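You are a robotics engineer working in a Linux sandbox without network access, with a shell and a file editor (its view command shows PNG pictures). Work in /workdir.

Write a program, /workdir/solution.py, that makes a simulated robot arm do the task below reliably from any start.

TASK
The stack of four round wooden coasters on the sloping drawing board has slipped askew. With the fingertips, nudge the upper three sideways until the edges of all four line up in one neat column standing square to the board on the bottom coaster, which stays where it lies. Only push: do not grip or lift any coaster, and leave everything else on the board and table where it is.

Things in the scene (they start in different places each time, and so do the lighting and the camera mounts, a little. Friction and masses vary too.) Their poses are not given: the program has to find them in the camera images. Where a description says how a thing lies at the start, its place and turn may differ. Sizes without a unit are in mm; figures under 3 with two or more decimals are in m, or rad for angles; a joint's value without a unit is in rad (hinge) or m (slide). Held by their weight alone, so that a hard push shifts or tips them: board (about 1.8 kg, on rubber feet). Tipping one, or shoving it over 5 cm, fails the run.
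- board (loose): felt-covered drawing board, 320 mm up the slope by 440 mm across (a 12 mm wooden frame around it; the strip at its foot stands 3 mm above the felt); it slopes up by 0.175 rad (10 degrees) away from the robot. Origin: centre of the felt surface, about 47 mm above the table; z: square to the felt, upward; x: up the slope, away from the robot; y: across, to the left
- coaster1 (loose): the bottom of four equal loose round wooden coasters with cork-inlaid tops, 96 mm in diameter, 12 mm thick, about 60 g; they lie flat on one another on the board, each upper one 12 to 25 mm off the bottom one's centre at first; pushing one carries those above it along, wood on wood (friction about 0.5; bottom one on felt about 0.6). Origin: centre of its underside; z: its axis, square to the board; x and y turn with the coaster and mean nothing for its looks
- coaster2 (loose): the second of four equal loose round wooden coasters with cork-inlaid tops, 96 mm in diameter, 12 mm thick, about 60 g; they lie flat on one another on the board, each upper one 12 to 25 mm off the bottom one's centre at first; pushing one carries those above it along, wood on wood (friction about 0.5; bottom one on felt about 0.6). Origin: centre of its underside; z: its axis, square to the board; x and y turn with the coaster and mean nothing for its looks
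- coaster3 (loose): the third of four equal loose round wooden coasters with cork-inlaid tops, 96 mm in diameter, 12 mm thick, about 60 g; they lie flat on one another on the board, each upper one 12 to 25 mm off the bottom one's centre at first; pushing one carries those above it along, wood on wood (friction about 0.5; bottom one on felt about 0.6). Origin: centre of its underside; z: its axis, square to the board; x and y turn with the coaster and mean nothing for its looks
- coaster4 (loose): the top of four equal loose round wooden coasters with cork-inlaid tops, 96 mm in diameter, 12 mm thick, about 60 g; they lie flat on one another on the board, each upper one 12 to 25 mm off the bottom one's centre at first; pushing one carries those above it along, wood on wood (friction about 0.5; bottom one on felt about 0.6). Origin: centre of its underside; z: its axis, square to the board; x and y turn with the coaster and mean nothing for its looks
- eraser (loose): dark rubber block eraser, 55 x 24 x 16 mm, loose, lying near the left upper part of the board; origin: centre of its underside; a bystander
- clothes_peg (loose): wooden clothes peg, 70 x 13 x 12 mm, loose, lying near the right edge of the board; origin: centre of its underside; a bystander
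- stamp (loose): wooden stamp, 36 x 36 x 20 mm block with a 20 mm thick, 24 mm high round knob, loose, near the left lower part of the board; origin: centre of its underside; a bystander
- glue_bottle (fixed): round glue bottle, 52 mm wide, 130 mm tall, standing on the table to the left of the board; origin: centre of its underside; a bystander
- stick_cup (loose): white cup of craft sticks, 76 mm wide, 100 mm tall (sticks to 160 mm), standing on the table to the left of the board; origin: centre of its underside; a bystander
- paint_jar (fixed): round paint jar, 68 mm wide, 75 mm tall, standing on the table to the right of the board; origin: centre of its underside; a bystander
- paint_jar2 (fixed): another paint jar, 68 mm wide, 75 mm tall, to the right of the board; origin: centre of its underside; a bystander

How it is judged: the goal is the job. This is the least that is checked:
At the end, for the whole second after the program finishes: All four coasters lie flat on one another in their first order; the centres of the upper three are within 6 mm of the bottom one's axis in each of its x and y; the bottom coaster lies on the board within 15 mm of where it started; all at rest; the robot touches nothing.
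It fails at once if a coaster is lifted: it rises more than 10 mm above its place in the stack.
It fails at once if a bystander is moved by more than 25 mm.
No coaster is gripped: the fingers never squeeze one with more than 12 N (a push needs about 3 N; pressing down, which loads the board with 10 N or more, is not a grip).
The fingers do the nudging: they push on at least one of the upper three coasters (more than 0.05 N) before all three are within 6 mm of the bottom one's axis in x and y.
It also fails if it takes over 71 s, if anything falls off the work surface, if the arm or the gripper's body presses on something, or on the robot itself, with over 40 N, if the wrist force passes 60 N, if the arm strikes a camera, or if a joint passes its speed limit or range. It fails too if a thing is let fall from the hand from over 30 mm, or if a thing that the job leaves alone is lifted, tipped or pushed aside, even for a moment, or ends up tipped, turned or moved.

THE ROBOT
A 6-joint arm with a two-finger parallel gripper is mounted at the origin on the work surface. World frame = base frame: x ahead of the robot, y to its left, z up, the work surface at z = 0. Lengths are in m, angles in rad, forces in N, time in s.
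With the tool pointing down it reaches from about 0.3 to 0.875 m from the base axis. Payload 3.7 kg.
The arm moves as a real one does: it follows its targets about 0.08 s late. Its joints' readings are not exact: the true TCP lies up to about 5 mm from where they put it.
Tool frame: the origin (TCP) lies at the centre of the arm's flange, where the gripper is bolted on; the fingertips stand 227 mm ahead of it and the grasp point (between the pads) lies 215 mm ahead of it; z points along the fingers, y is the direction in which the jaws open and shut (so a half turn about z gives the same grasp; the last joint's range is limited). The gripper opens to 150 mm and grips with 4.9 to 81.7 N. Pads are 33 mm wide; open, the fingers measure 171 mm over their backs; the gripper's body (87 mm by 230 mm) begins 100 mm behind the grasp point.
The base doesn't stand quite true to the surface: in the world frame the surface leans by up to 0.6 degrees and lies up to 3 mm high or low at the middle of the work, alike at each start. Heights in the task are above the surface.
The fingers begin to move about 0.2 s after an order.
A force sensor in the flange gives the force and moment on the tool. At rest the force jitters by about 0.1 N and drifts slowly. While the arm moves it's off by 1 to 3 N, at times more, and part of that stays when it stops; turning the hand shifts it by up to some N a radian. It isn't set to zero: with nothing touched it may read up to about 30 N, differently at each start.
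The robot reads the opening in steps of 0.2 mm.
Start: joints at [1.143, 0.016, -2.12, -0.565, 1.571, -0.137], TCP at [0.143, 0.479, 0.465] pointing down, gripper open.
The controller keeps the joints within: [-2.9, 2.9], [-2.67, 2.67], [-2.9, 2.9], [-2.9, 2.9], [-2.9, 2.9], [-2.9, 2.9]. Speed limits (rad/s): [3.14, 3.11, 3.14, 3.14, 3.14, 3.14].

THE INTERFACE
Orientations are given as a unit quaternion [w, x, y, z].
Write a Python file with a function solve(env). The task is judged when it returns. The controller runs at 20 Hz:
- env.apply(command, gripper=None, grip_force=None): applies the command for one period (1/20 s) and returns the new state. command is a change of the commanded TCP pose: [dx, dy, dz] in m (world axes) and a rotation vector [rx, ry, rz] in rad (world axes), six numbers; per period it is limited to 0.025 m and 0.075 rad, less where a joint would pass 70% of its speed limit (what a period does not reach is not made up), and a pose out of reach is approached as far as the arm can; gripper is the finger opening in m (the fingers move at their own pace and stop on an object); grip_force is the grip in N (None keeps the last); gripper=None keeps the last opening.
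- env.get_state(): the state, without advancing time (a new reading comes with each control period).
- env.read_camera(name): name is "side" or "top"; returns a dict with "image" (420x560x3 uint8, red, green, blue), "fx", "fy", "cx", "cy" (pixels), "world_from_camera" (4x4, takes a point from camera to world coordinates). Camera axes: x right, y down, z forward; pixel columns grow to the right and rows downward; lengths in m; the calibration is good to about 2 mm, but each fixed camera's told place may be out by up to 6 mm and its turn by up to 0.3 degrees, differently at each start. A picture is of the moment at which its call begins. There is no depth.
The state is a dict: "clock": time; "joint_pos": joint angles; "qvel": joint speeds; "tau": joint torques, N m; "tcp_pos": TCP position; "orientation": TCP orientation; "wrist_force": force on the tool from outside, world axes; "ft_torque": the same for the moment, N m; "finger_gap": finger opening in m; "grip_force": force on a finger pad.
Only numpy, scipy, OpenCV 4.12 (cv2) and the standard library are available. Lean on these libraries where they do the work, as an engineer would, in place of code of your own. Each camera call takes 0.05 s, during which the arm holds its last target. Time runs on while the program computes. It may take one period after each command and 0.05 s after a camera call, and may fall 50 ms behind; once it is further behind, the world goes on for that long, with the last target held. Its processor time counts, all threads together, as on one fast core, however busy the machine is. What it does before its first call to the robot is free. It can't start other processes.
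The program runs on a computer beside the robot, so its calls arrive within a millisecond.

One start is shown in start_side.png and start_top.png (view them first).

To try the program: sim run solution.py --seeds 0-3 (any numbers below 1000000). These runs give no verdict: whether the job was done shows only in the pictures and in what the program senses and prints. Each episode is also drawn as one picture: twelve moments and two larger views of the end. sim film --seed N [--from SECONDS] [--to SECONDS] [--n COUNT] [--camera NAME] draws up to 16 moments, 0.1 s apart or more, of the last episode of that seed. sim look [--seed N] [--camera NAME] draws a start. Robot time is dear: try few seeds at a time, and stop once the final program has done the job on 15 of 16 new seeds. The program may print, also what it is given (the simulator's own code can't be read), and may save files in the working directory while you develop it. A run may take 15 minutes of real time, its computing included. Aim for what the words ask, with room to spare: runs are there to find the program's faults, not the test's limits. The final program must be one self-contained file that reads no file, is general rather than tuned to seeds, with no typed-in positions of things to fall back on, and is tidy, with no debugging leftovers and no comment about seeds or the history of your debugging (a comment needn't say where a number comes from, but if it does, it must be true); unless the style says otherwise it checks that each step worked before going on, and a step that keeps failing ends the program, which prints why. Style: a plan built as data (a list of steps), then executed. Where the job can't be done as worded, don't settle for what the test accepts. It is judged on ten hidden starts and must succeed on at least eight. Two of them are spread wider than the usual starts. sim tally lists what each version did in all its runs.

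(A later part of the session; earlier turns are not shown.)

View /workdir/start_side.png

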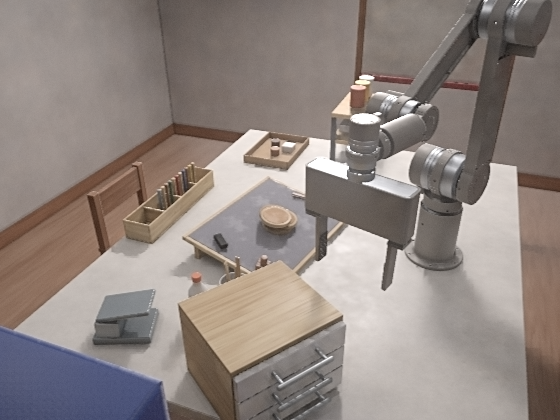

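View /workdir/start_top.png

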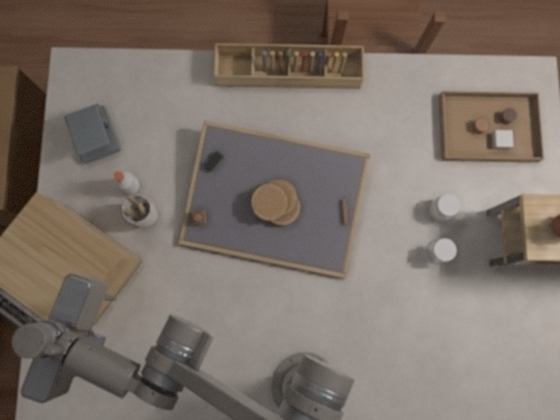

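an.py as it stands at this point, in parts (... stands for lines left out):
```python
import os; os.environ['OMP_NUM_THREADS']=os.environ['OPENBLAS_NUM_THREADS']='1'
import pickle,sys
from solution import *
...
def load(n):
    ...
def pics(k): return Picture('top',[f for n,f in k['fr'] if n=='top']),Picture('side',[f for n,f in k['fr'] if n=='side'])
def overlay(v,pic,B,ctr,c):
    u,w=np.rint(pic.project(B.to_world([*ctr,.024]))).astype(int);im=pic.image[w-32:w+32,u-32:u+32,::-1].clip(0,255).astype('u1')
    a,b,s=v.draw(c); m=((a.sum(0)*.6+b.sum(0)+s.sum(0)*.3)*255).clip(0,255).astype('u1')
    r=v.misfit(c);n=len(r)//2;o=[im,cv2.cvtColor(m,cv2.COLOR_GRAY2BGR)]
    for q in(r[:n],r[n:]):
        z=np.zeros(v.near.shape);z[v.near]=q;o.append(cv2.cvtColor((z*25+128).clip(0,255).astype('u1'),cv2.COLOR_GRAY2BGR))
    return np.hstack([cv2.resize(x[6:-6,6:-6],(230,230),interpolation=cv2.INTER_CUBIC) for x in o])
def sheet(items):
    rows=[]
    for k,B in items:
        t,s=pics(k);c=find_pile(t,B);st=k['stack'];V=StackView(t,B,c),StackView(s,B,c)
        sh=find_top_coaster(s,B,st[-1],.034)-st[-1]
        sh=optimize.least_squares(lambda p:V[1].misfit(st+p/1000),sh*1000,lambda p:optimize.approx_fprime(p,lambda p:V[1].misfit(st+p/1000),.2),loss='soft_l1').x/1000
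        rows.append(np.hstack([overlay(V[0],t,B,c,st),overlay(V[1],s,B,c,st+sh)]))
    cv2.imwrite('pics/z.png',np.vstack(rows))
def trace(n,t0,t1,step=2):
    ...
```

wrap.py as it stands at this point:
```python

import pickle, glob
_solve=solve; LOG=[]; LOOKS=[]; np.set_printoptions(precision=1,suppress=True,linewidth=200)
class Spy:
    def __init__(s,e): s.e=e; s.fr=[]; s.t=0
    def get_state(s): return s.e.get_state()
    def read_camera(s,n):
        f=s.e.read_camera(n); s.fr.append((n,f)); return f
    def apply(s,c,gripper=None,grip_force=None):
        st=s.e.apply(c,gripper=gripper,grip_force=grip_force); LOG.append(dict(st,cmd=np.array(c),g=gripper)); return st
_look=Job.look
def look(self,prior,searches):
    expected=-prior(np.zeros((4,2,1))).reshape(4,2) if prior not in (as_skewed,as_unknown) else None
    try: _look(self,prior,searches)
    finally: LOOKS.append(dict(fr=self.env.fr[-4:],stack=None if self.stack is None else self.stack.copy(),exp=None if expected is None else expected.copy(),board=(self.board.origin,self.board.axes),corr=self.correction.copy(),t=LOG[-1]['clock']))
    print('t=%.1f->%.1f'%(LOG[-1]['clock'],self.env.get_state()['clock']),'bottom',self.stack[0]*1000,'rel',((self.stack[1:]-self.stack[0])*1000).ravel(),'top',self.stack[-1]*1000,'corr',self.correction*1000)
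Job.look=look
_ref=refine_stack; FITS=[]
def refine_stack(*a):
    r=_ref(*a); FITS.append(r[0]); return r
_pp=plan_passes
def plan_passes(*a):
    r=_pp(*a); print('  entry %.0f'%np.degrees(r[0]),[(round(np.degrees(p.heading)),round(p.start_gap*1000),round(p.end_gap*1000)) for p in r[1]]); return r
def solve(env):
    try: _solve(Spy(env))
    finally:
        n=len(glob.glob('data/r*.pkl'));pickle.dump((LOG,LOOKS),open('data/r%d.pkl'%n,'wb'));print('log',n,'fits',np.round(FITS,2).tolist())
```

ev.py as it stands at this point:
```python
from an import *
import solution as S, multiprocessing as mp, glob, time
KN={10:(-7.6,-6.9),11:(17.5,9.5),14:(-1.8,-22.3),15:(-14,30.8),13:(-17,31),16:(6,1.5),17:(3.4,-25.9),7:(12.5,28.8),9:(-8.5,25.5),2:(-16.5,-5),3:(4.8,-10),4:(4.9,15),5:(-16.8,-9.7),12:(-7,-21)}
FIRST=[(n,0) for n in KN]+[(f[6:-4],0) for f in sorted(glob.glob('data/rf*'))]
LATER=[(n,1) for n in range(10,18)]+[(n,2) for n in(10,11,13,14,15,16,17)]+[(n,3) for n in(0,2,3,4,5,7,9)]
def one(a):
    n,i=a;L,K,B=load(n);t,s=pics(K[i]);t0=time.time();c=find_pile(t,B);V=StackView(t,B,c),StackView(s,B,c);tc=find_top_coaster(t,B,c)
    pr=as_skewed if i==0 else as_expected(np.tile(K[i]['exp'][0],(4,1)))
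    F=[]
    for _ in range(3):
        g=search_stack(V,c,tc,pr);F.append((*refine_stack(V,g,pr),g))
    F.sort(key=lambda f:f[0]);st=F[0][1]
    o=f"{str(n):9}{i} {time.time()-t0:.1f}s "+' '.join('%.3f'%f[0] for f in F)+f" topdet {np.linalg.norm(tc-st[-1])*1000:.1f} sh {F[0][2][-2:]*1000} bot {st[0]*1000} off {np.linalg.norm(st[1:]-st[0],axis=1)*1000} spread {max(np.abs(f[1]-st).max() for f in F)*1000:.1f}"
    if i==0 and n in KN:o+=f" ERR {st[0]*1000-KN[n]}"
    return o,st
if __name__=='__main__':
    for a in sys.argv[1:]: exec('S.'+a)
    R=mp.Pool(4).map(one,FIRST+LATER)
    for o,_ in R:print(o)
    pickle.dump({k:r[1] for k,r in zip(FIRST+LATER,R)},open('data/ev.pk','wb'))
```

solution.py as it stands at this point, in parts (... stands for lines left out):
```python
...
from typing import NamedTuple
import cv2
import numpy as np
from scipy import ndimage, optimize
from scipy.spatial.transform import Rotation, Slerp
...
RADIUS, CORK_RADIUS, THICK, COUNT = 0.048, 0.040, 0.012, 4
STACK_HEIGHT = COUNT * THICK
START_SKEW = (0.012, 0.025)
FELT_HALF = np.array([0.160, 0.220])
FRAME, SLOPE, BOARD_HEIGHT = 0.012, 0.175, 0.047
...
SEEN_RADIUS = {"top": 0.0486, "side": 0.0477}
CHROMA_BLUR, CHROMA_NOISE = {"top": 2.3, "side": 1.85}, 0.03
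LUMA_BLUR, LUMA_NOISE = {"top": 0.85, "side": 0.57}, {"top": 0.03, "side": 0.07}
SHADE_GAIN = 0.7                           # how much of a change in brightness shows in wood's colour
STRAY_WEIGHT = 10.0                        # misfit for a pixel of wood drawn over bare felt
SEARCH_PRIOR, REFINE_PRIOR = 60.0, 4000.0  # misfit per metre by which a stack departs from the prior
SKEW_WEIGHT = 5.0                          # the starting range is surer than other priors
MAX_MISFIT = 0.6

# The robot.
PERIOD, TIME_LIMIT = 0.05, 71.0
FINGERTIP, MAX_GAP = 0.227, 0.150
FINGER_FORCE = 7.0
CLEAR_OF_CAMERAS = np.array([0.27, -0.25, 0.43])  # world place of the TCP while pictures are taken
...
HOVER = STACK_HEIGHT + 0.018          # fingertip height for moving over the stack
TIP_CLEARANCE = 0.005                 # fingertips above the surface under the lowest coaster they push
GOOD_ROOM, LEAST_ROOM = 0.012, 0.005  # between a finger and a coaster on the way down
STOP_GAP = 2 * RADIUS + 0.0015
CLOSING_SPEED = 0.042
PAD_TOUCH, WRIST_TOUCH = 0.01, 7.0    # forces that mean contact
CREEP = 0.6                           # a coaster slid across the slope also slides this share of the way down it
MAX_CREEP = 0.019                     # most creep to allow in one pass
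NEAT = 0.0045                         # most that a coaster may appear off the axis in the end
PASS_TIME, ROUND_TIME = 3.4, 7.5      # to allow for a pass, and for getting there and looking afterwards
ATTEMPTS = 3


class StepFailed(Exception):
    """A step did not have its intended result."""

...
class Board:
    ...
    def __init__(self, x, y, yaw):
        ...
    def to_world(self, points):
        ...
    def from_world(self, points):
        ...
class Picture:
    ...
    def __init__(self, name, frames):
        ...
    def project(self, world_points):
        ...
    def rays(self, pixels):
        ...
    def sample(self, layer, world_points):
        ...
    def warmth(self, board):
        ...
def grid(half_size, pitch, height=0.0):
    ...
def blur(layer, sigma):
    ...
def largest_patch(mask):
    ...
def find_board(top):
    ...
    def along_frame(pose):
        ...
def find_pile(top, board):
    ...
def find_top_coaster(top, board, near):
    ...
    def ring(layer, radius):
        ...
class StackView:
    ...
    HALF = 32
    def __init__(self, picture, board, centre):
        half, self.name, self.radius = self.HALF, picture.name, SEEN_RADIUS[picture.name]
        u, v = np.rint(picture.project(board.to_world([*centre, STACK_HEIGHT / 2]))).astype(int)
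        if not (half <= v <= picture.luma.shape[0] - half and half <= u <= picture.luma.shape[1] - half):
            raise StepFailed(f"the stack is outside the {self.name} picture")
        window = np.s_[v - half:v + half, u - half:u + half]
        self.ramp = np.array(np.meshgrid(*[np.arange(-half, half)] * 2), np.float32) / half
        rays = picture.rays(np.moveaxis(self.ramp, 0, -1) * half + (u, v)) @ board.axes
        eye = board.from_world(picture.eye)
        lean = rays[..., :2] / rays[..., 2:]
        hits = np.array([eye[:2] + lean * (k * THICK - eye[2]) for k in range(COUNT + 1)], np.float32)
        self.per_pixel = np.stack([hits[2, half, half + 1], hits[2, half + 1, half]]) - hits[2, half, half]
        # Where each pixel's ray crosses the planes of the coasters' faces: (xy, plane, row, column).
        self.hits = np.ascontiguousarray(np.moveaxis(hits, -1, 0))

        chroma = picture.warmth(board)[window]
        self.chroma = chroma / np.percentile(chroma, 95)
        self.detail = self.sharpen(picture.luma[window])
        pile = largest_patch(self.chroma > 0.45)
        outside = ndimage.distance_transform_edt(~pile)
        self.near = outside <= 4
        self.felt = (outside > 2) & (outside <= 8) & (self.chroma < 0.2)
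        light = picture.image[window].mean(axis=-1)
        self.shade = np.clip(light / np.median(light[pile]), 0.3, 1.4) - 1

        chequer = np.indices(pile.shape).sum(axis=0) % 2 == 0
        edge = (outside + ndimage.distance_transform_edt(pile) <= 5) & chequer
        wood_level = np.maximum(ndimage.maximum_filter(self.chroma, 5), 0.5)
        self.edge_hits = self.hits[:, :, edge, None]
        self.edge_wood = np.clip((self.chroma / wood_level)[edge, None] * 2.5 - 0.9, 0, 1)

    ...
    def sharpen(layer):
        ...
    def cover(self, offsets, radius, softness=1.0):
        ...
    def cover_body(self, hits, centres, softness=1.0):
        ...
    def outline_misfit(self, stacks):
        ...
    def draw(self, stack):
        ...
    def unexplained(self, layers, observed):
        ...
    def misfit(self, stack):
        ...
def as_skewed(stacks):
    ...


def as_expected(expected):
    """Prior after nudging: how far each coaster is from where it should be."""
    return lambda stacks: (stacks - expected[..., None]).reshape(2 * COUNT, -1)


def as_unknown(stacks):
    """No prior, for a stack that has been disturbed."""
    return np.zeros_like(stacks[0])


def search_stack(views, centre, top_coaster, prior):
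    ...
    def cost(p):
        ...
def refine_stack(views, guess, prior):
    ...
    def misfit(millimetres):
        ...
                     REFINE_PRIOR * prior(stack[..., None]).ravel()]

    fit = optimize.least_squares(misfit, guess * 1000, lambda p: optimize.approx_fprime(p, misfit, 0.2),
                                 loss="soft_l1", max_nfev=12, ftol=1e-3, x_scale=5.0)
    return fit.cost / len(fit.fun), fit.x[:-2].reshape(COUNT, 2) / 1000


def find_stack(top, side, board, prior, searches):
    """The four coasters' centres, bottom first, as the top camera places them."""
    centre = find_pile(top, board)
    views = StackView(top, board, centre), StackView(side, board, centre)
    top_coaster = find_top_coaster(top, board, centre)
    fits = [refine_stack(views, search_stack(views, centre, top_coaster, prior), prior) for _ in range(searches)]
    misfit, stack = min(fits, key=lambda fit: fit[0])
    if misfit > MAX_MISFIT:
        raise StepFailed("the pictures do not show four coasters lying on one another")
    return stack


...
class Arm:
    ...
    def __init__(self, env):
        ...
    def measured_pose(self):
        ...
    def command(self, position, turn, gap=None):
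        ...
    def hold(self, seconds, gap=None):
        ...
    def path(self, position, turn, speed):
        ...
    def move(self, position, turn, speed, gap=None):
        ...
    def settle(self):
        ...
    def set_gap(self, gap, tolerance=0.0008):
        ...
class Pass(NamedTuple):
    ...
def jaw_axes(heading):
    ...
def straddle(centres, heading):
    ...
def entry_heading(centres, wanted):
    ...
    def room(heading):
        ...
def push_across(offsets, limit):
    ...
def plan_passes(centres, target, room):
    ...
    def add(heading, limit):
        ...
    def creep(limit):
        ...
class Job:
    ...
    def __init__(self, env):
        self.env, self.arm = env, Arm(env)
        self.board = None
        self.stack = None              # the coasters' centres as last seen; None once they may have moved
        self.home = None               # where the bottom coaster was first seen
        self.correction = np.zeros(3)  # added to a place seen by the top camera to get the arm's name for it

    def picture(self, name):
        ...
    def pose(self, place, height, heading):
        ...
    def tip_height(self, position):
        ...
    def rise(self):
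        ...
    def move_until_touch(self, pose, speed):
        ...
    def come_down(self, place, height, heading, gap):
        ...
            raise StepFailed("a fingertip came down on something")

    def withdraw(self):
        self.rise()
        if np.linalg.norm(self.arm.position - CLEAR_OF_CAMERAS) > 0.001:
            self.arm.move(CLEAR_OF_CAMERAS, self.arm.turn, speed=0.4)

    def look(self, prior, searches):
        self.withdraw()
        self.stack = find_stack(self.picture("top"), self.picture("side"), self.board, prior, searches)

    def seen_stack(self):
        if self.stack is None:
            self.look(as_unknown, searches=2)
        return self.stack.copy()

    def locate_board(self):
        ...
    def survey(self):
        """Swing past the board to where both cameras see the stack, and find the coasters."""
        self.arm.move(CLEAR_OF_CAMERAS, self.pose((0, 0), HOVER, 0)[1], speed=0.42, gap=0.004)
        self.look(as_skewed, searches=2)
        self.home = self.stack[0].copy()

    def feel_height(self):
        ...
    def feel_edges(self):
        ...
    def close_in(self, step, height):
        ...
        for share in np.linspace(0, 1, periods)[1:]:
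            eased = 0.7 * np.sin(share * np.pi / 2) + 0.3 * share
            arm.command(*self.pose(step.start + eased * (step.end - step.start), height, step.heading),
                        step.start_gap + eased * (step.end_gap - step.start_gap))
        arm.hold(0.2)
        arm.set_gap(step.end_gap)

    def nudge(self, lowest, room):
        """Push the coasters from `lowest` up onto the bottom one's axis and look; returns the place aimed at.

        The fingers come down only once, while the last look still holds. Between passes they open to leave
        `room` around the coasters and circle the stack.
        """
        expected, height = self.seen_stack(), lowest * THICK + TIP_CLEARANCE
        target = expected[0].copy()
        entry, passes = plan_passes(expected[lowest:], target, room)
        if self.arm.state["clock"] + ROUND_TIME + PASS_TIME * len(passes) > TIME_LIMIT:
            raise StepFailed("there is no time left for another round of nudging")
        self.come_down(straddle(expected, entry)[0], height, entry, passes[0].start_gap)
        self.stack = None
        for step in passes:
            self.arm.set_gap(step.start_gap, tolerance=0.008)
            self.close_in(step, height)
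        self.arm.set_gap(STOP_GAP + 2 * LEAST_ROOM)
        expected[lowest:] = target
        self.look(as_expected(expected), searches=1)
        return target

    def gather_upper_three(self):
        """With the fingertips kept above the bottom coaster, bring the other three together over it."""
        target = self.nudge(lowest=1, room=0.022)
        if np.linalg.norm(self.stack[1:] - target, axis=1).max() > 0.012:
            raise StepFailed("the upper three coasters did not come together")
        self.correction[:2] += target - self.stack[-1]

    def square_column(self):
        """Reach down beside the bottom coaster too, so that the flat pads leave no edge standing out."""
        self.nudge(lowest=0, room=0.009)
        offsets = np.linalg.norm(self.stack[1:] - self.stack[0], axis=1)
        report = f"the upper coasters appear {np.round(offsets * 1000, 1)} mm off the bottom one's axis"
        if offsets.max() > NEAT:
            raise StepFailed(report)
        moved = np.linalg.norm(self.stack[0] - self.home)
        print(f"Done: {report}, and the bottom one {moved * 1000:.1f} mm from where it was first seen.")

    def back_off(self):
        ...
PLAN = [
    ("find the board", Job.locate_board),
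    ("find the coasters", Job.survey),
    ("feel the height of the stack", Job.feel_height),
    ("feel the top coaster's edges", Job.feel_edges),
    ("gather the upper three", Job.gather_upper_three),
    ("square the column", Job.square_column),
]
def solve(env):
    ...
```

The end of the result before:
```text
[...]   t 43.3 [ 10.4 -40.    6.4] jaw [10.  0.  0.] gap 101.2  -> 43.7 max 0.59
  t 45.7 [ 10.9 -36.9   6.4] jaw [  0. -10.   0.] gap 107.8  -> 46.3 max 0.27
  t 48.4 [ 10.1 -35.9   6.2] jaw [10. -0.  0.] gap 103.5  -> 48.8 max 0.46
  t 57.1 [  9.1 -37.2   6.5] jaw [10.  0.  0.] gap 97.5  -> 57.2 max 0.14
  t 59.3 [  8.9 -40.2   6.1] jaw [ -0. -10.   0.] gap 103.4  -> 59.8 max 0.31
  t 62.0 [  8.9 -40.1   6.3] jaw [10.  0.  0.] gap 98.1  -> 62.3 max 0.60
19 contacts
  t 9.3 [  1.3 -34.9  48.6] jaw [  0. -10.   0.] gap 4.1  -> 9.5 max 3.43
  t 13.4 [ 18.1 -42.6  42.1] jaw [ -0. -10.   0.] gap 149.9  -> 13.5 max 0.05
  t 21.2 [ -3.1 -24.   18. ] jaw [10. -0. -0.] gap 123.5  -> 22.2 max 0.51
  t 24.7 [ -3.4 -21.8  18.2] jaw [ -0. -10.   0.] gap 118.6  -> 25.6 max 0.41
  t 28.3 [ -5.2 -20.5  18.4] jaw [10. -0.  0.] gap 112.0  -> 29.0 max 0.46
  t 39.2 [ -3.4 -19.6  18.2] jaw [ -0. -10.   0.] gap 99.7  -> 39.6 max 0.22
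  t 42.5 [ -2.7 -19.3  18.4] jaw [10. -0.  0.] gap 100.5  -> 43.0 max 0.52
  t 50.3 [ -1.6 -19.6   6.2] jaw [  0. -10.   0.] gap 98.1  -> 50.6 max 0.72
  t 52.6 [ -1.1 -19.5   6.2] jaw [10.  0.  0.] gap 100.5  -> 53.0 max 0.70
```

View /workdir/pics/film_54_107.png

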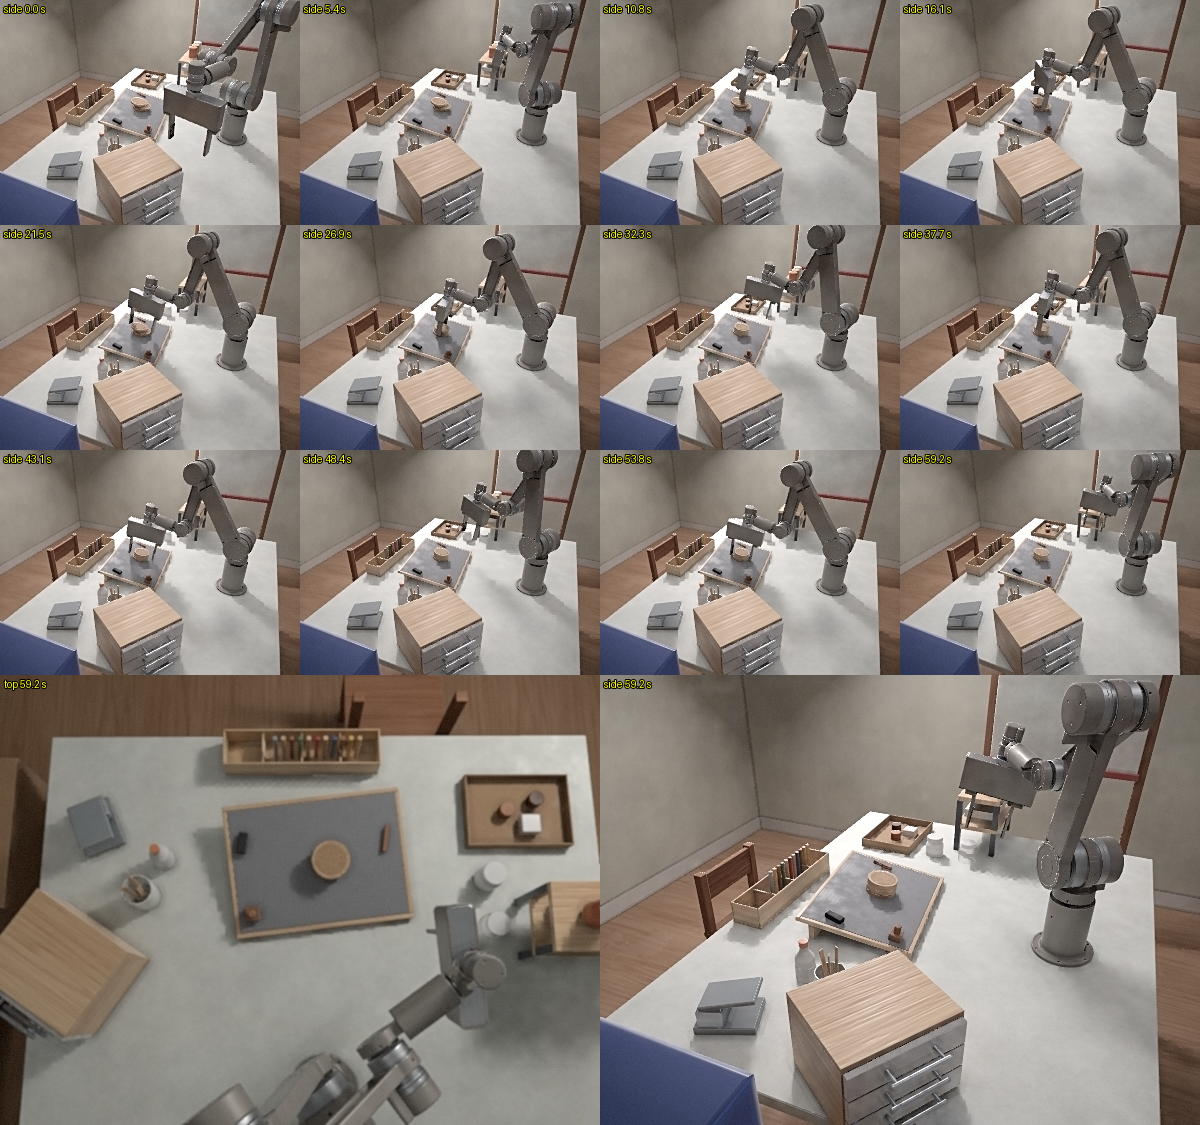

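```bash
cd /workdir; python3 - <<'E'
s=open('an.py').read()
s=s.replace("r=v.misfit(c);n=len(r)//2","r=v.misfit(c);n=v.near.sum()").replace("r[n:])","r[n:2*n])").replace("sh=find_top_coaster(s,B,st[-1],.034)-st[-1]","sh=search_stack(V,c,st[-1],as_expected(st))[-2:]")
open('an.py','w').write(s)
E
python3 -c "
from an import *
L,K,B=load(18);L2,K2,B2=load(19);sheet([(k,B) for k in K]+[(K2[0],B2),(K2[-1],B2)])"
```

View /workdir/pics/z.png

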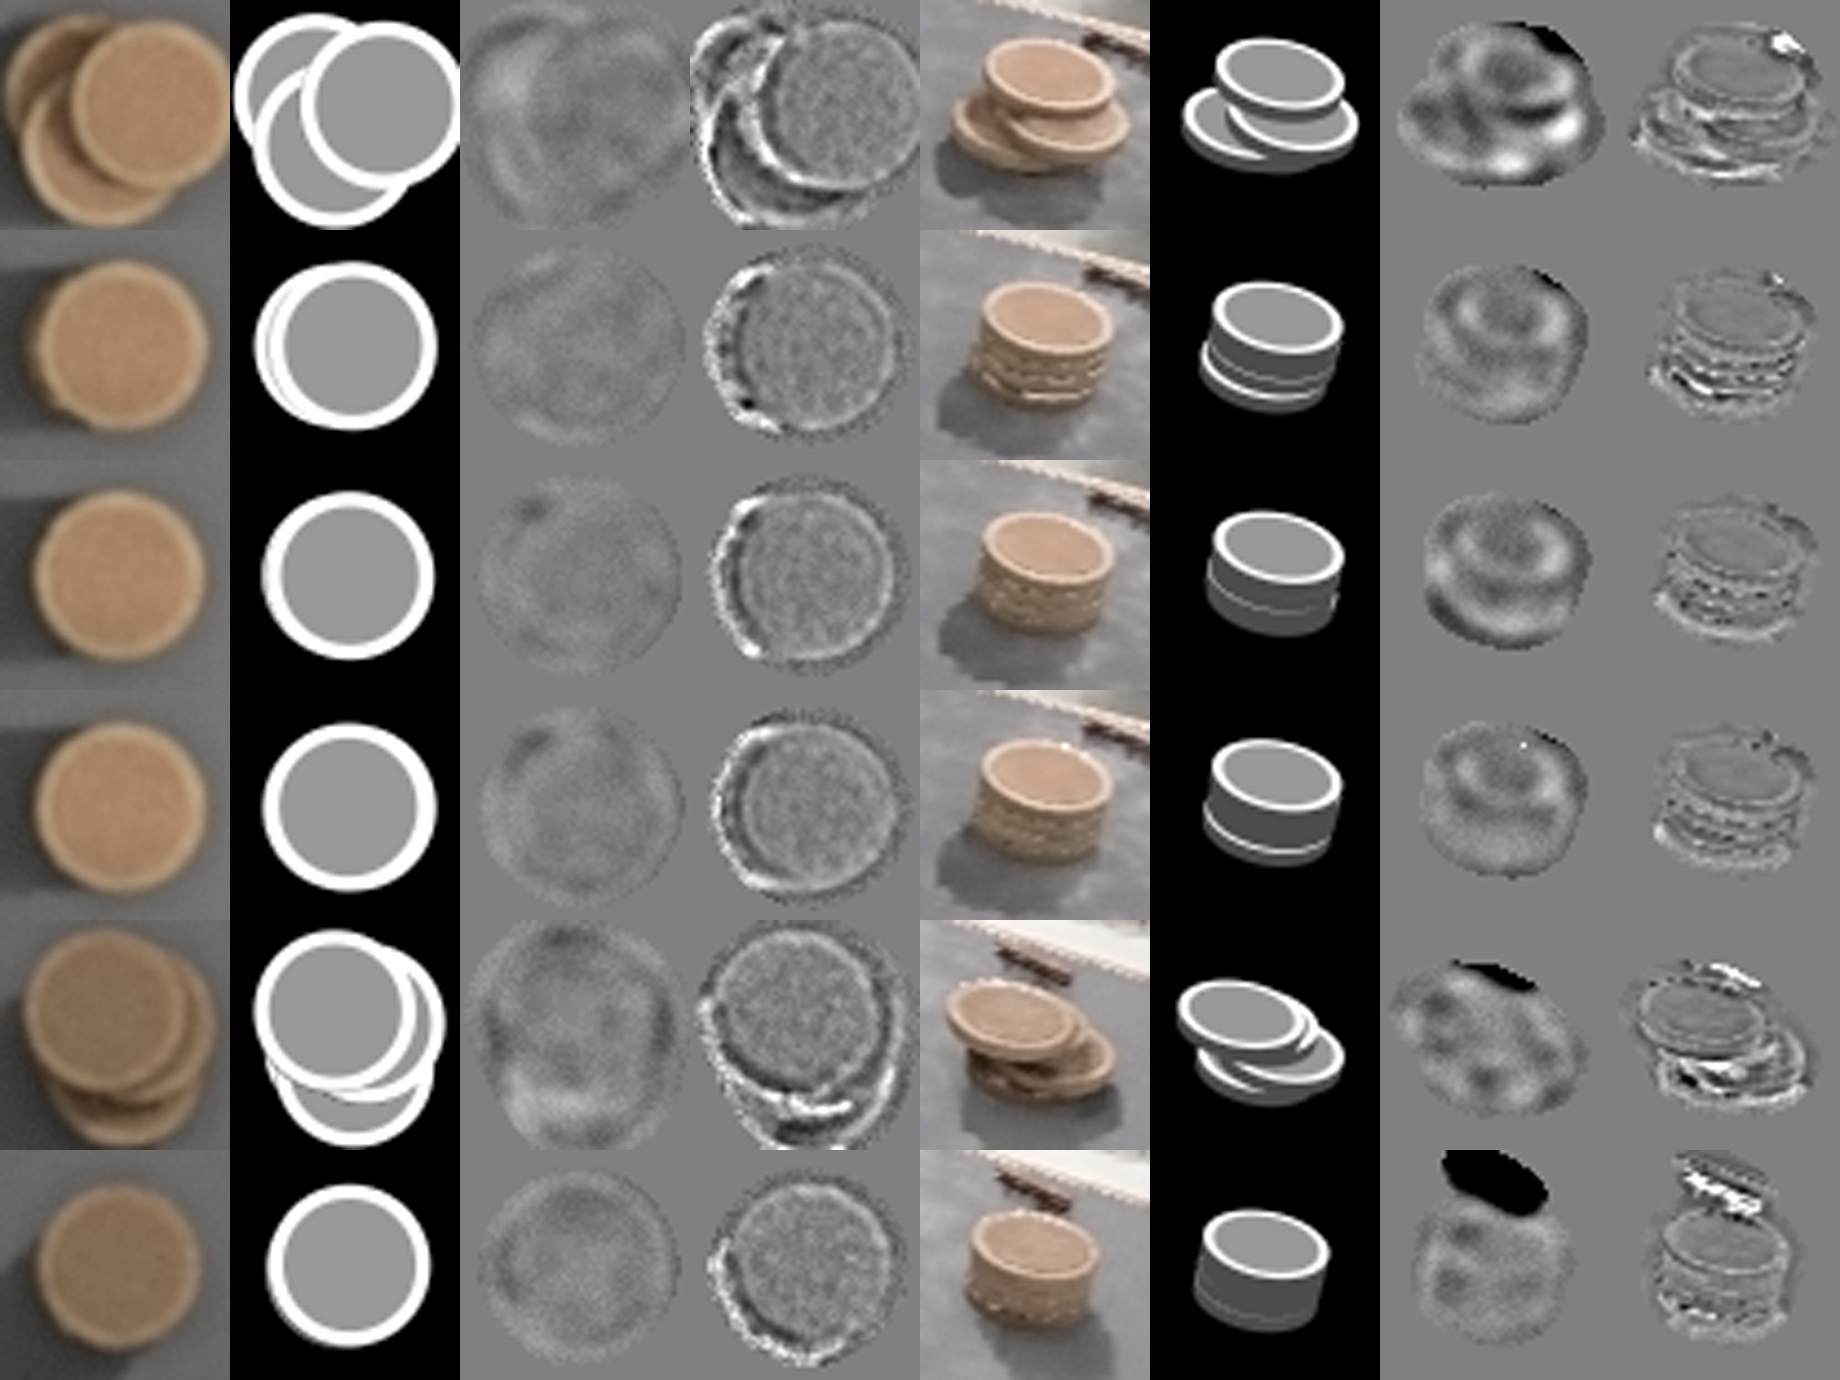

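```bash
cd /workdir; cp solution.py v4.py; python3 - <<'E'
s=open('solution.py').read()
def rep(a,b):
    global s
    assert s.count(a)==1,a
    s=s.replace(a,b)
rep('''        pile = largest_patch(self.chroma > 0.45)
        outside = ndimage.distance_transform_edt(~pile)
        self.near = outside <= 4
''','''
        # Thin wooden things, such as the peg and the frame, may touch the stack in the picture: leave them out.
        wood = self.chroma > 0.45
        pile = largest_patch(ndimage.binary_opening(wood, cv2.getStructuringElement(cv2.MORPH_ELLIPSE, (11, 11))))
        outside = ndimage.distance_transform_edt(~pile)
        clear = ~ndimage.binary_dilation(wood & (outside > 3), iterations=4)
        self.near = (outside <= 4) & clear
''')
rep("<= 5) & chequer","<= 5) & chequer & clear")
rep("MAX_MISFIT = 0.6","MAX_MISFIT = 0.8")
rep('''def find_stack(top, side, board, prior, searches):
    """The four coasters' centres, bottom first, as the top camera places them."""''','''def find_stack(top, side, board, prior, expected=None):
    """The four coasters' centres, bottom first, as the top camera places them: the better of two fits."""''')
rep('''    fits = [refine_stack(views, search_stack(views, centre, top_coaster, prior), prior) for _ in range(searches)]
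    misfit, stack = min(fits, key=lambda fit: fit[0])
''','''    first = search_stack(views, centre, top_coaster, prior)
    if expected is None:
        second = search_stack(views, centre, top_coaster, prior)
    else:
        second = np.r_[(expected - expected[-1] + first[-4:-2]).ravel(), first[-2:]]
    misfit, stack = min((refine_stack(views, guess, prior) for guess in (first, second)), key=lambda fit: fit[0])
''')
rep("def look(self, prior, searches):","def look(self, prior, expected=None):")
rep("self.board, prior, searches)","self.board, prior, expected)")
rep("as_unknown, searches=2","as_unknown");rep("as_skewed, searches=2","as_skewed");rep("as_expected(expected), searches=1","as_expected(expected), expected")
rep('''    def nudge(self, lowest, room):
        """Push the coasters from `lowest` up onto the bottom one's axis and look; returns the place aimed at.
''','''    def nudge(self, lowest, target, room):
        """Push the coasters from `lowest` up onto a target, then look at the result.
''')
rep("        target = expected[0].copy()\n","")
rep("straddle(expected, entry)[0]","straddle(np.vstack([expected, target]), entry)[0]")
rep("expected)\n        return target\n","expected)\n")
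rep('''        target = self.nudge(lowest=1, room=0.022)
''','''        target = self.seen_stack()[0]
        self.nudge(1, target, room=0.022)
''')
rep('''        self.correction[:2] += target - self.stack[-1]
''','''        self.correction[:2] += target - self.stack[-1]
        self.home = self.stack[0].copy()
''')
rep('''        self.look(as_skewed)
        self.home = self.stack[0].copy()
''','''        self.look(as_skewed)
''')
rep("# where the bottom coaster was first seen","# where the bottom coaster lies, as seen once the others no longer hide it")
rep("self.nudge(lowest=0, room=0.009)","self.nudge(0, self.home, room=0.009)")
rep("mm from where it was first seen.","mm from where it lay.")
open('solution.py','w').write(s)
w=open('wrap.py').read()
a=w.index("def look(");b=w.index("    finally: LOOKS")
open('wrap.py','w').write(w[:a]+"def look(self,prior,expected=None):\n    try: _look(self,prior,expected)\n"+w[b:])
e=open('ev.py').read()
e=e.replace("FIRST=[","KN.update({18:(13.6,-28.6),19:(-.4,-30)})\nFIRST=[").replace("LATER=[","LATER=[(18,1),(18,2),(18,3),(19,1),(19,3),(19,4),(0,2),(2,2)]+[")
a=e.index("def one");b=e.index("if __name__")
e=e[:a]+'''def one(a):
    n,i=a;L,K,B=load(n);t,s=pics(K[i]);t0=time.process_time()
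    if i: ex=K[i]['exp'].copy();ex[1:]=ex[-1];st=find_stack(t,s,B,as_expected(ex),ex)
    else: st=find_stack(t,s,B,as_skewed)
    o=f"{str(n):9}{i} {time.process_time()-t0:.1f}s {FIT[-2]:.2f} {FIT[-1]:.2f} bot {st[0]*1000} off {np.linalg.norm(st[1:]-st[0],axis=1)*1000}"
    if n in KN:o+=f" ERR {st[0]*1000-KN[n]}"
    return o,st
FIT=[];_r=S.refine_stack
def rr(*a):
    r=_r(*a);FIT.append(r[0]);return r
S.refine_stack=rr
'''+e[b:]
open('ev.py','w').write(e)
E
python3 ev.py; awk 'length>120' solution.py
```

```text
10       0 4.6s 0.21 0.21 bot [-9.  -8.7] off [19.6 22.7 20.8] ERR [-1.4 -1.8]
11       0 5.5s 0.15 0.15 bot [17.2 10.4] off [21.4 23.8 20.6] ERR [-0.3  0.9]
14       0 5.1s 0.31 0.31 bot [  0.3 -27.1] off [20.  18.6 19.3] ERR [ 2.1 -4.8]
15       0 4.9s 0.22 0.38 bot [-14.4  30.8] off [21.6 16.6 15.3] ERR [-0.4  0. ]
13       0 4.2s 0.18 0.18 bot [-16.1  31.1] off [25.  18.6 17.7] ERR [0.9 0.1]
16       0 3.2s 0.33 0.33 bot [ 4.4 -4.8] off [24.8 23.1 11.9] ERR [-1.6 -6.3]
17       0 3.5s 0.20 0.20 bot [  4.3 -24.7] off [19.  19.9 20.2] ERR [0.9 1.2]
7        0 3.5s 0.23 0.23 bot [13.1 27.6] off [21.1 16.5 12.4] ERR [ 0.6 -1.2]
9        0 3.9s 0.27 0.27 bot [-8.4 25.5] off [20.1 17.1 13.7] ERR [0.1 0. ]
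2        0 5.0s 0.27 0.27 bot [-15.9  -4.8] off [21.7 17.  19.3] ERR [0.6 0.2]
3        0 3.0s 0.43 0.25 bot [  4.5 -10.9] off [18.  18.  16.6] ERR [-0.3 -0.9]
4        0 3.8s 0.27 0.27 bot [ 4.7 15.1] off [16.6 17.8 12.2] ERR [-0.2  0.1]
5        0 3.7s 0.17 0.17 bot [-16.6  -9.4] off [18.  19.  16.1] ERR [0.2 0.3]
12       0 4.1s 0.12 0.12 bot [ -5.4 -19.8] off [21.8 16.  19. ] ERR [1.6 1.2]
18       0 4.3s 0.30 0.30 bot [ 12.9 -34.4] off [25.1 23.9 14.7] ERR [-0.7 -5.8]
19       0 4.4s 0.27 0.27 bot [ -1.7 -31.4] off [14.8 16.7 19.8] ERR [-1.3 -1.4]
f1392357 0 4.1s 0.30 0.30 bot [10.  30.7] off [20.5 24.  16.5]
f206802  0 4.0s 0.33 0.33 bot [ 5.9 -2.4] off [20.6 18.5 18.2]
f207373  0 3.6s 0.19 0.19 bot [12.1 22.7] off [14.8 15.4 16.5]
f256371  0 4.6s 0.27 0.27 bot [-1.7 31. ] off [16.  15.6 18. ]
f316862  0 3.4s 0.21 0.21 bot [-19.3 -26.2] off [20.7 19.  11.9]
f322225  0 2.9s 0.22 0.22 bot [ 17.6 -33.2] off [16.4 19.8 17.9]
f398598  0 2.8s 0.20 0.20 bot [  6.4 -32.7] off [21.2 15.1 19.2]
f450606  0 2.9s 0.28 0.28 bot [ 5.4 30.6] off [19.  15.8 22.8]
f535049  0 2.8s 0.19 0.19 bot [ 4.3 17.7] off [18.  16.3 20.8]
f665509  0 3.5s 0.26 0.26 bot [-3.1 22. ] off [17.8 15.9 17.7]
f683311  0 3.4s 0.23 0.23 bot [-14.1 -38.5] off [24.  20.8 17.7]
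f700681  0 3.8s 0.35 0.35 bot [ -0.  -15.5] off [19.8 21.6 12. ]
f703515  0 3.0s 0.20 0.20 bot [12.8  1.2] off [18.3 18.2 18.7]
f737942  0 3.7s 0.27 0.27 bot [-17.6 -13.1] off [18.8 15.7 18.5]
f76308   0 4.7s 0.20 0.20 bot [ 6.5 23.5] off [17.7 18.6 17.7]
f771858  0 2.8s 0.24 0.24 bot [2.4 3.4] off [19.4 16.  22. ]
f777482  0 3.4s 0.24 0.24 bot [-10.6  -2.2] off [14.7 18.9 21.7]
f79954   0 3.2s 0.17 0.17 bot [19.5 16.3] off [13.3 16.9 19.9]
f912391  0 3.8s 0.29 0.29 bot [ -2.4 -31.6] off [20.1 12.8 18.3]
f992191  0 3.0s 0.24 0.24 bot [-13.4 -36.3] off [11.9 22.7 16. ]
18       1 2.0s 0.18 0.18 bot [ 13.6 -28.6] off [7.1 8.8 7.5] ERR [ 0. -0.]
18       2 2.1s 0.16 0.17 bot [ 13.2 -28. ] off [0.8 2.9 0.6] ERR [-0.4  0.6]
18       3 2.4s 0.17 0.17 bot [ 11.4 -31.1] off [0.9 0.6 1.4] ERR [-2.2 -2.5]
19       1 2.1s 0.18 0.18 bot [ -0.9 -30. ] off [1.9 2.8 2.1] ERR [-0.5 -0. ]
19       3 1.9s 0.16 0.16 bot [ -0.2 -30.2] off [0.8 1.4 1.7] ERR [ 0.2 -0.2]
19       4 1.8s 0.16 0.16 bot [  0.8 -30.2] off [0.6 1.  1.3] ERR [ 1.2 -0.2]
0        2 2.9s 0.14 0.14 bot [17.8 27.7] off [2.5 3.4 4. ]
2        2 1.8s 0.20 0.21 bot [-16.3  -5.4] off [1.3 4.6 6. ] ERR [ 0.2 -0.4]
10       1 1.5s 0.11 0.11 bot [-7.9 -7. ] off [0.8 0.8 0.5] ERR [-0.3 -0.1]
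11       1 1.9s 0.14 0.15 bot [19.3  9.1] off [2.6 1.8 2.9] ERR [ 1.8 -0.4]
12       1 1.7s 0.16 0.16 bot [ -5.5 -19.9] off [6.8 7.9 5.8] ERR [1.5 1.1]
13       1 1.5s 0.13 0.13 bot [-17.5  29.8] off [1.9 1.6 1.7] ERR [-0.5 -1.2]
14       1 1.4s 0.12 0.12 bot [  0.5 -26.5] off [0.1 1.4 1.1] ERR [ 2.3 -4.2]
15       1 1.5s 0.15 0.15 bot [-13.6  30. ] off [2.2 3.9 2.5] ERR [ 0.4 -0.8]
16       1 1.7s 0.19 0.19 bot [6.  1.9] off [15.7 18.7 17.1] ERR [0.  0.4]
17       1 1.6s 0.19 0.19 bot [  3.7 -25.3] off [18.2 19.6 18.9] ERR [0.3 0.6]
10       2 1.6s 0.12 0.12 bot [-7.6 -7. ] off [1.8 1.1 0.1] ERR [-0.  -0.1]
11       2 1.6s 0.14 0.14 bot [19.4  9.1] off [2.5 2.6 1.4] ERR [ 1.9 -0.4]
13       2 1.5s 0.12 0.12 bot [-16.3  30. ] off [1.8 1.4 1.8] ERR [ 0.7 -1. ]
14       2 1.6s 0.10 0.10 bot [ -1.  -22.6] off [0.4 0.4 1.1] ERR [ 0.8 -0.3]
15       2 1.6s 0.16 0.16 bot [-13.8  30.8] off [1.9 0.4 0.6] ERR [0.2 0. ]
16       2 1.4s 0.16 0.16 bot [6.2 1.4] off [0.9 0.8 1.3] ERR [ 0.2 -0.1]
17       2 1.3s 0.15 0.15 bot [  3.7 -26. ] off [1.6 1.7 1.1] ERR [ 0.3 -0.1]
0        3 1.4s 0.15 0.16 bot [20.5 25.2] off [1.4 1.4 2.3]
2        3 1.9s 0.17 0.17 bot [-16.4  -5.8] off [1.2 1.5 2.1] ERR [ 0.1 -0.8]
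3        3 1.5s 0.14 0.14 bot [  6.9 -12. ] off [1.7 0.4 2.3] ERR [ 2.1 -2. ]
4        3 1.6s 0.14 0.14 bot [ 4.4 13.4] off [1.1 1.4 3.7] ERR [-0.5 -1.6]
5        3 1.7s 0.12 0.12 bot [-16.9 -12.7] off [0.6 0.8 1. ] ERR [-0.1 -3. ]
7        3 1.7s 0.15 0.16 bot [14.  28.9] off [2.6 0.4 2. ] ERR [1.5 0.1]
9        3 1.5s 0.15 0.16 bot [-7.4 25.7] off [2.2 0.8 2.2] ERR [1.1 0.2]
```

```bash
cd /workdir; sed -i 's/= 3.4, 7.5  /= 3.4, 6.5  /' solution.py; sim run solution.py --seeds 200-215 | grep -v "printed:"; sim tally | tail -4
```

```text
seed 200: ran (52.06 s, 5.96 s of it while the program computed)
  peaks (forces smoothed over 0.04 s; joint_speed as a share of its limit): {'wrist_N': 10.62, 'joint_speed': 0.67}
    Done: the upper coasters appear [1.9 2.4 1.8] mm off the bottom one's axis, and the bottom one 1.8 mm from where it lay.
seed 201: ran (53.28 s, 6.17 s of it while the program computed)
  peaks (forces smoothed over 0.04 s; joint_speed as a share of its limit): {'wrist_N': 6.7, 'joint_speed': 0.6}
    Done: the upper coasters appear [0.5 1.6 0.7] mm off the bottom one's axis, and the bottom one 0.3 mm from where it lay.
seed 202: ran (54.28 s, 6.92 s of it while the program computed)
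  peaks (forces smoothed over 0.04 s; joint_speed as a share of its limit): {'wrist_N': 9.3, 'joint_speed': 0.68}
    Done: the upper coasters appear [1.8 0.8 0.5] mm off the bottom one's axis, and the bottom one 0.2 mm from where it lay.
seed 203: ran (52.52 s, 6.22 s of it while the program computed)
  peaks (forces smoothed over 0.04 s; joint_speed as a share of its limit): {'wrist_N': 8.14, 'joint_speed': 0.66}
    Done: the upper coasters appear [1.3 0.2 0.5] mm off the bottom one's axis, and the bottom one 0.0 mm from where it lay.
seed 204: ran (53.73 s, 7.68 s of it while the program computed)
  peaks (forces smoothed over 0.04 s; joint_speed as a share of its limit): {'wrist_N': 8.83, 'joint_speed': 0.62}
    Done: the upper coasters appear [1.6 2.5 0.7] mm off the bottom one's axis, and the bottom one 0.5 mm from where it lay.
seed 205: ran (54.33 s, 5.28 s of it while the program computed)
  peaks (forces smoothed over 0.04 s; joint_speed as a share of its limit): {'wrist_N': 6.89, 'joint_speed': 0.43}
    Done: the upper coasters appear [1.6 2.2 0.4] mm off the bottom one's axis, and the bottom one 2.4 mm from where it lay.
seed 206: ran (45.54 s, 5.99 s of it while the program computed)
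  peaks (forces smoothed over 0.04 s; joint_speed as a share of its limit): {'wrist_N': 6.66, 'joint_speed': 0.64}
    Done: the upper coasters appear [0.5 0.6 0.6] mm off the bottom one's axis, and the bottom one 0.3 mm from where it lay.
seed 207: ran (53.52 s, 7.17 s of it while the program computed)
  peaks (forces smoothed over 0.04 s; joint_speed as a share of its limit): {'wrist_N': 7.55, 'joint_speed': 0.66}
    Done: the upper coasters appear [1.9 2.  2.3] mm off the bottom one's axis, and the bottom one 2.1 mm from where it lay.
seed 208: ran (60.76 s, 6.51 s of it while the program computed)
  peaks (forces smoothed over 0.04 s; joint_speed as a share of its limit): {'wrist_N': 5.88, 'joint_speed': 0.52}
    Done: the upper coasters appear [2.4 4.1 4.1] mm off the bottom one's axis, and the bottom one 4.0 mm from where it lay.
seed 209: ran (55.09 s, 7.04 s of it while the program computed)
  peaks (forces smoothed over 0.04 s; joint_speed as a share of its limit): {'wrist_N': 8.41, 'joint_speed': 0.63}
    Done: the upper coasters appear [1.1 0.4 1.5] mm off the bottom one's axis, and the bottom one 1.1 mm from where it lay.
seed 210: ran (55.75 s, 6.4 s of it while the program computed)
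  peaks (forces smoothed over 0.04 s; joint_speed as a share of its limit): {'wrist_N': 9.17, 'joint_speed': 0.57}
    Done: the upper coasters appear [0.4 1.  0.6] mm off the bottom one's axis, and the bottom one 0.7 mm from where it lay.
seed 211: ran (46.04 s, 5.49 s of it while the program computed)
  peaks (forces smoothed over 0.04 s; joint_speed as a share of its limit): {'wrist_N': 10.41, 'joint_speed': 0.66}
    Done: the upper coasters appear [0.2 1.5 0.4] mm off the bottom one's axis, and the bottom one 0.1 mm from where it lay.
seed 212: ran (51.84 s, 5.69 s of it while the program computed)
  peaks (forces smoothed over 0.04 s; joint_speed as a share of its limit): {'wrist_N': 6.21, 'joint_speed': 0.62}
    Done: the upper coasters appear [1.5 1.6 1.4] mm off the bottom one's axis, and the bottom one 2.5 mm from where it lay.
seed 213: ran (56.39 s, 7.14 s of it while the program computed)
  peaks (forces smoothed over 0.04 s; joint_speed as a share of its limit): {'wrist_N': 9.42, 'joint_speed': 0.57}
    Done: the upper coasters appear [1.7 1.4 1.1] mm off the bottom one's axis, and the bottom one 0.5 mm from where it lay.
seed 214: ran (52.38 s, 6.08 s of it while the program computed)
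  peaks (forces smoothed over 0.04 s; joint_speed as a share of its limit): {'wrist_N': 6.56, 'joint_speed': 0.68}
    Done: the upper coasters appear [1.1 1.5 0.9] mm off the bottom one's axis, and the bottom one 0.3 mm from where it lay.
seed 215: ran (52.98 s, 5.73 s of it while the program computed)
  peaks (forces smoothed over 0.04 s; joint_speed as a share of its limit): {'wrist_N': 6.37, 'joint_speed': 0.62}
    Done: the upper coasters appear [0.8 2.4 1.6] mm off the bottom one's axis, and the bottom one 1.1 mm from where it lay.
seed 200 drawn, picture: /workdir/pics/film_72_200.png
seed 201 drawn, picture: /workdir/pics/film_72_201.png
seed 202 drawn, picture: /workdir/pics/film_72_202.png
seed 203 drawn, picture: /workdir/pics/film_72_203.png
seed 204 drawn, picture: /workdir/pics/film_72_204.png
seed 205 drawn, picture: /workdir/pics/film_72_205.png
seed 206 drawn, picture: /workdir/pics/film_72_206.png
seed 207 drawn, picture: /workdir/pics/film_72_207.png
seed 208 drawn, picture: /workdir/pics/film_72_208.png
seed 209 drawn, picture: /workdir/pics/film_72_209.png
seed 210 drawn, picture: /workdir/pics/film_72_210.png
seed 211 drawn, picture: /workdir/pics/film_72_211.png
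seed 212 drawn, picture: /workdir/pics/film_72_212.png
seed 213 drawn, picture: /workdir/pics/film_72_213.png
seed 214 drawn, picture: /workdir/pics/film_72_214.png
seed 215 drawn, picture: /workdir/pics/film_72_215.png
16 run
version 7, dev.py: 20 runs, on seeds 20-39; peak wrist force 2 N, highest fall 0 mm, largest shift of a thing to be left alone 0 mm
version 8, solution.py: 8 runs, on seeds 100-107; peak wrist force 10 N, highest fall 0 mm, largest shift of a thing to be left alone 2 mm
version 9, dev.py: 2 runs, on seeds 103,107; peak wrist force 10 N, highest fall 0 mm, largest shift of a thing to be left alone 4 mm
version 10, solution.py as it stands: 16 runs, on seeds 200-215; peak wrist force 11 N, highest fall 0 mm, largest shift of a thing to be left alone 3 mm
```

```bash
cd /workdir; sim tally; python3 - <<'E'
import cv2,numpy as np
T=[]
for s in range(200,216):
    im=cv2.imread(f'pics/film_72_{s}.png');t=im[675:,:600][70:310,170:460];d=im[675:,600:][150:300,190:370]
    t=cv2.resize(t,(232,192));d=cv2.resize(d,(232,192),interpolation=cv2.INTER_CUBIC);cv2.putText(t,str(s),(2,14),0,.5,(0,255,255));T.append(np.hstack([t,d]))
cv2.imwrite('pics/z.png',np.vstack([np.hstack(T[i:i+4]) for i in range(0,16,4)]))
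E
```

View /workdir/pics/z.png

View /workdir/pics/film_72_208.png

```text
version 1, grab.py: 8 runs, on seeds 0-7; peak wrist force 0 N, highest fall 0 mm, largest shift of a thing to be left alone 0 mm
version 2, dev.py: 1 runs, on seeds 0; peak wrist force 9 N, highest fall 2 mm, largest shift of a thing to be left alone 10 mm
version 3, dev.py: 5 runs, on seeds 1-5; peak wrist force 13 N, highest fall 3 mm, largest shift of a thing to be left alone 9 mm
version 4, dev.py: 4 runs, on seeds 0-1,6-7; peak wrist force 15 N, highest fall 4 mm, largest shift of a thing to be left alone 1 mm
version 5, dev.py: 2 runs, on seeds 1,6; peak wrist force 7 N, highest fall 0 mm, largest shift of a thing to be left alone 0 mm
version 6, dev.py: 6 runs, on seeds 10-15; peak wrist force 8 N, highest fall 0 mm, largest shift of a thing to be left alone 2 mm
version 7, dev.py: 20 runs, on seeds 20-39; peak wrist force 2 N, highest fall 0 mm, largest shift of a thing to be left alone 0 mm
version 8, solution.py: 8 runs, on seeds 100-107; peak wrist force 10 N, highest fall 0 mm, largest shift of a thing to be left alone 2 mm
version 9, dev.py: 2 runs, on seeds 103,107; peak wrist force 10 N, highest fall 0 mm, largest shift of a thing to be left alone 4 mm
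version 10, solution.py as it stands: 16 runs, on seeds 200-215; peak wrist force 11 N, highest fall 0 mm, largest shift of a thing to be left alone 3 mm
```

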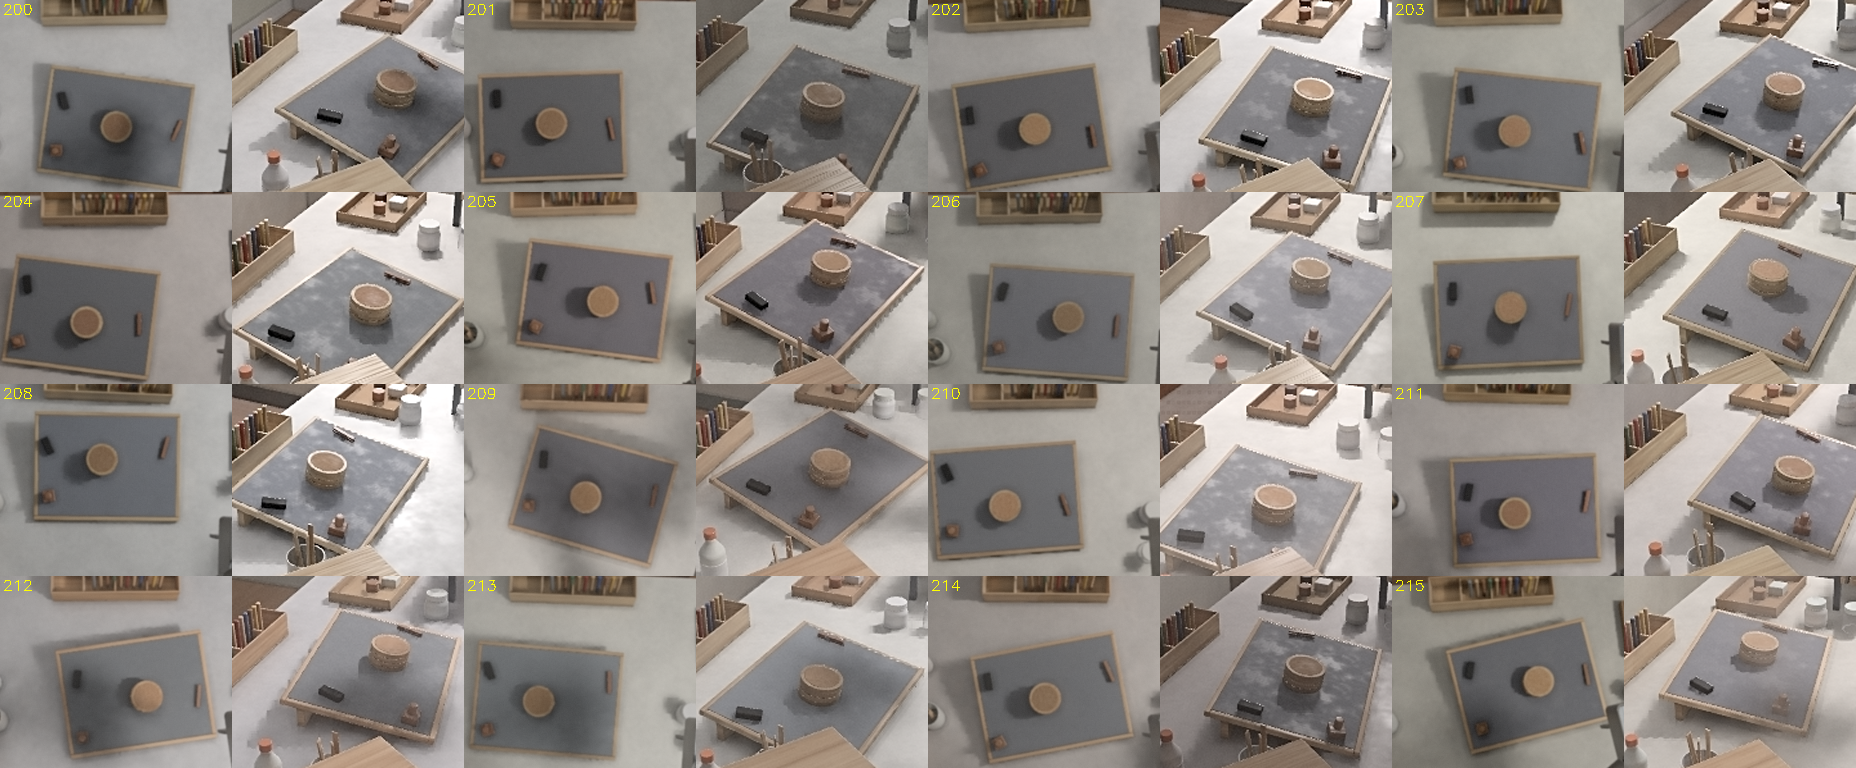

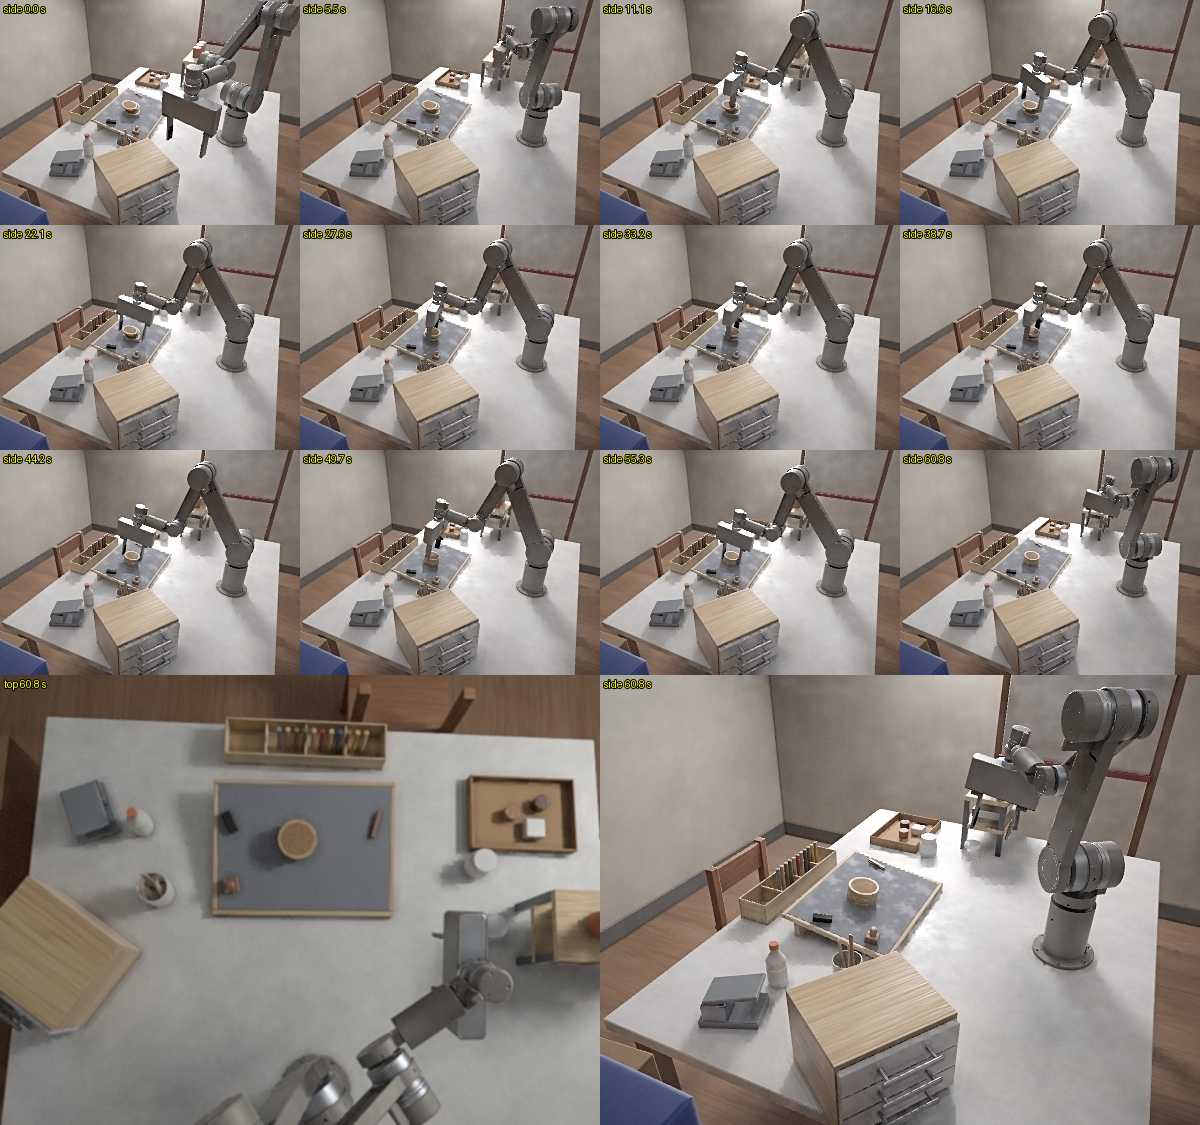

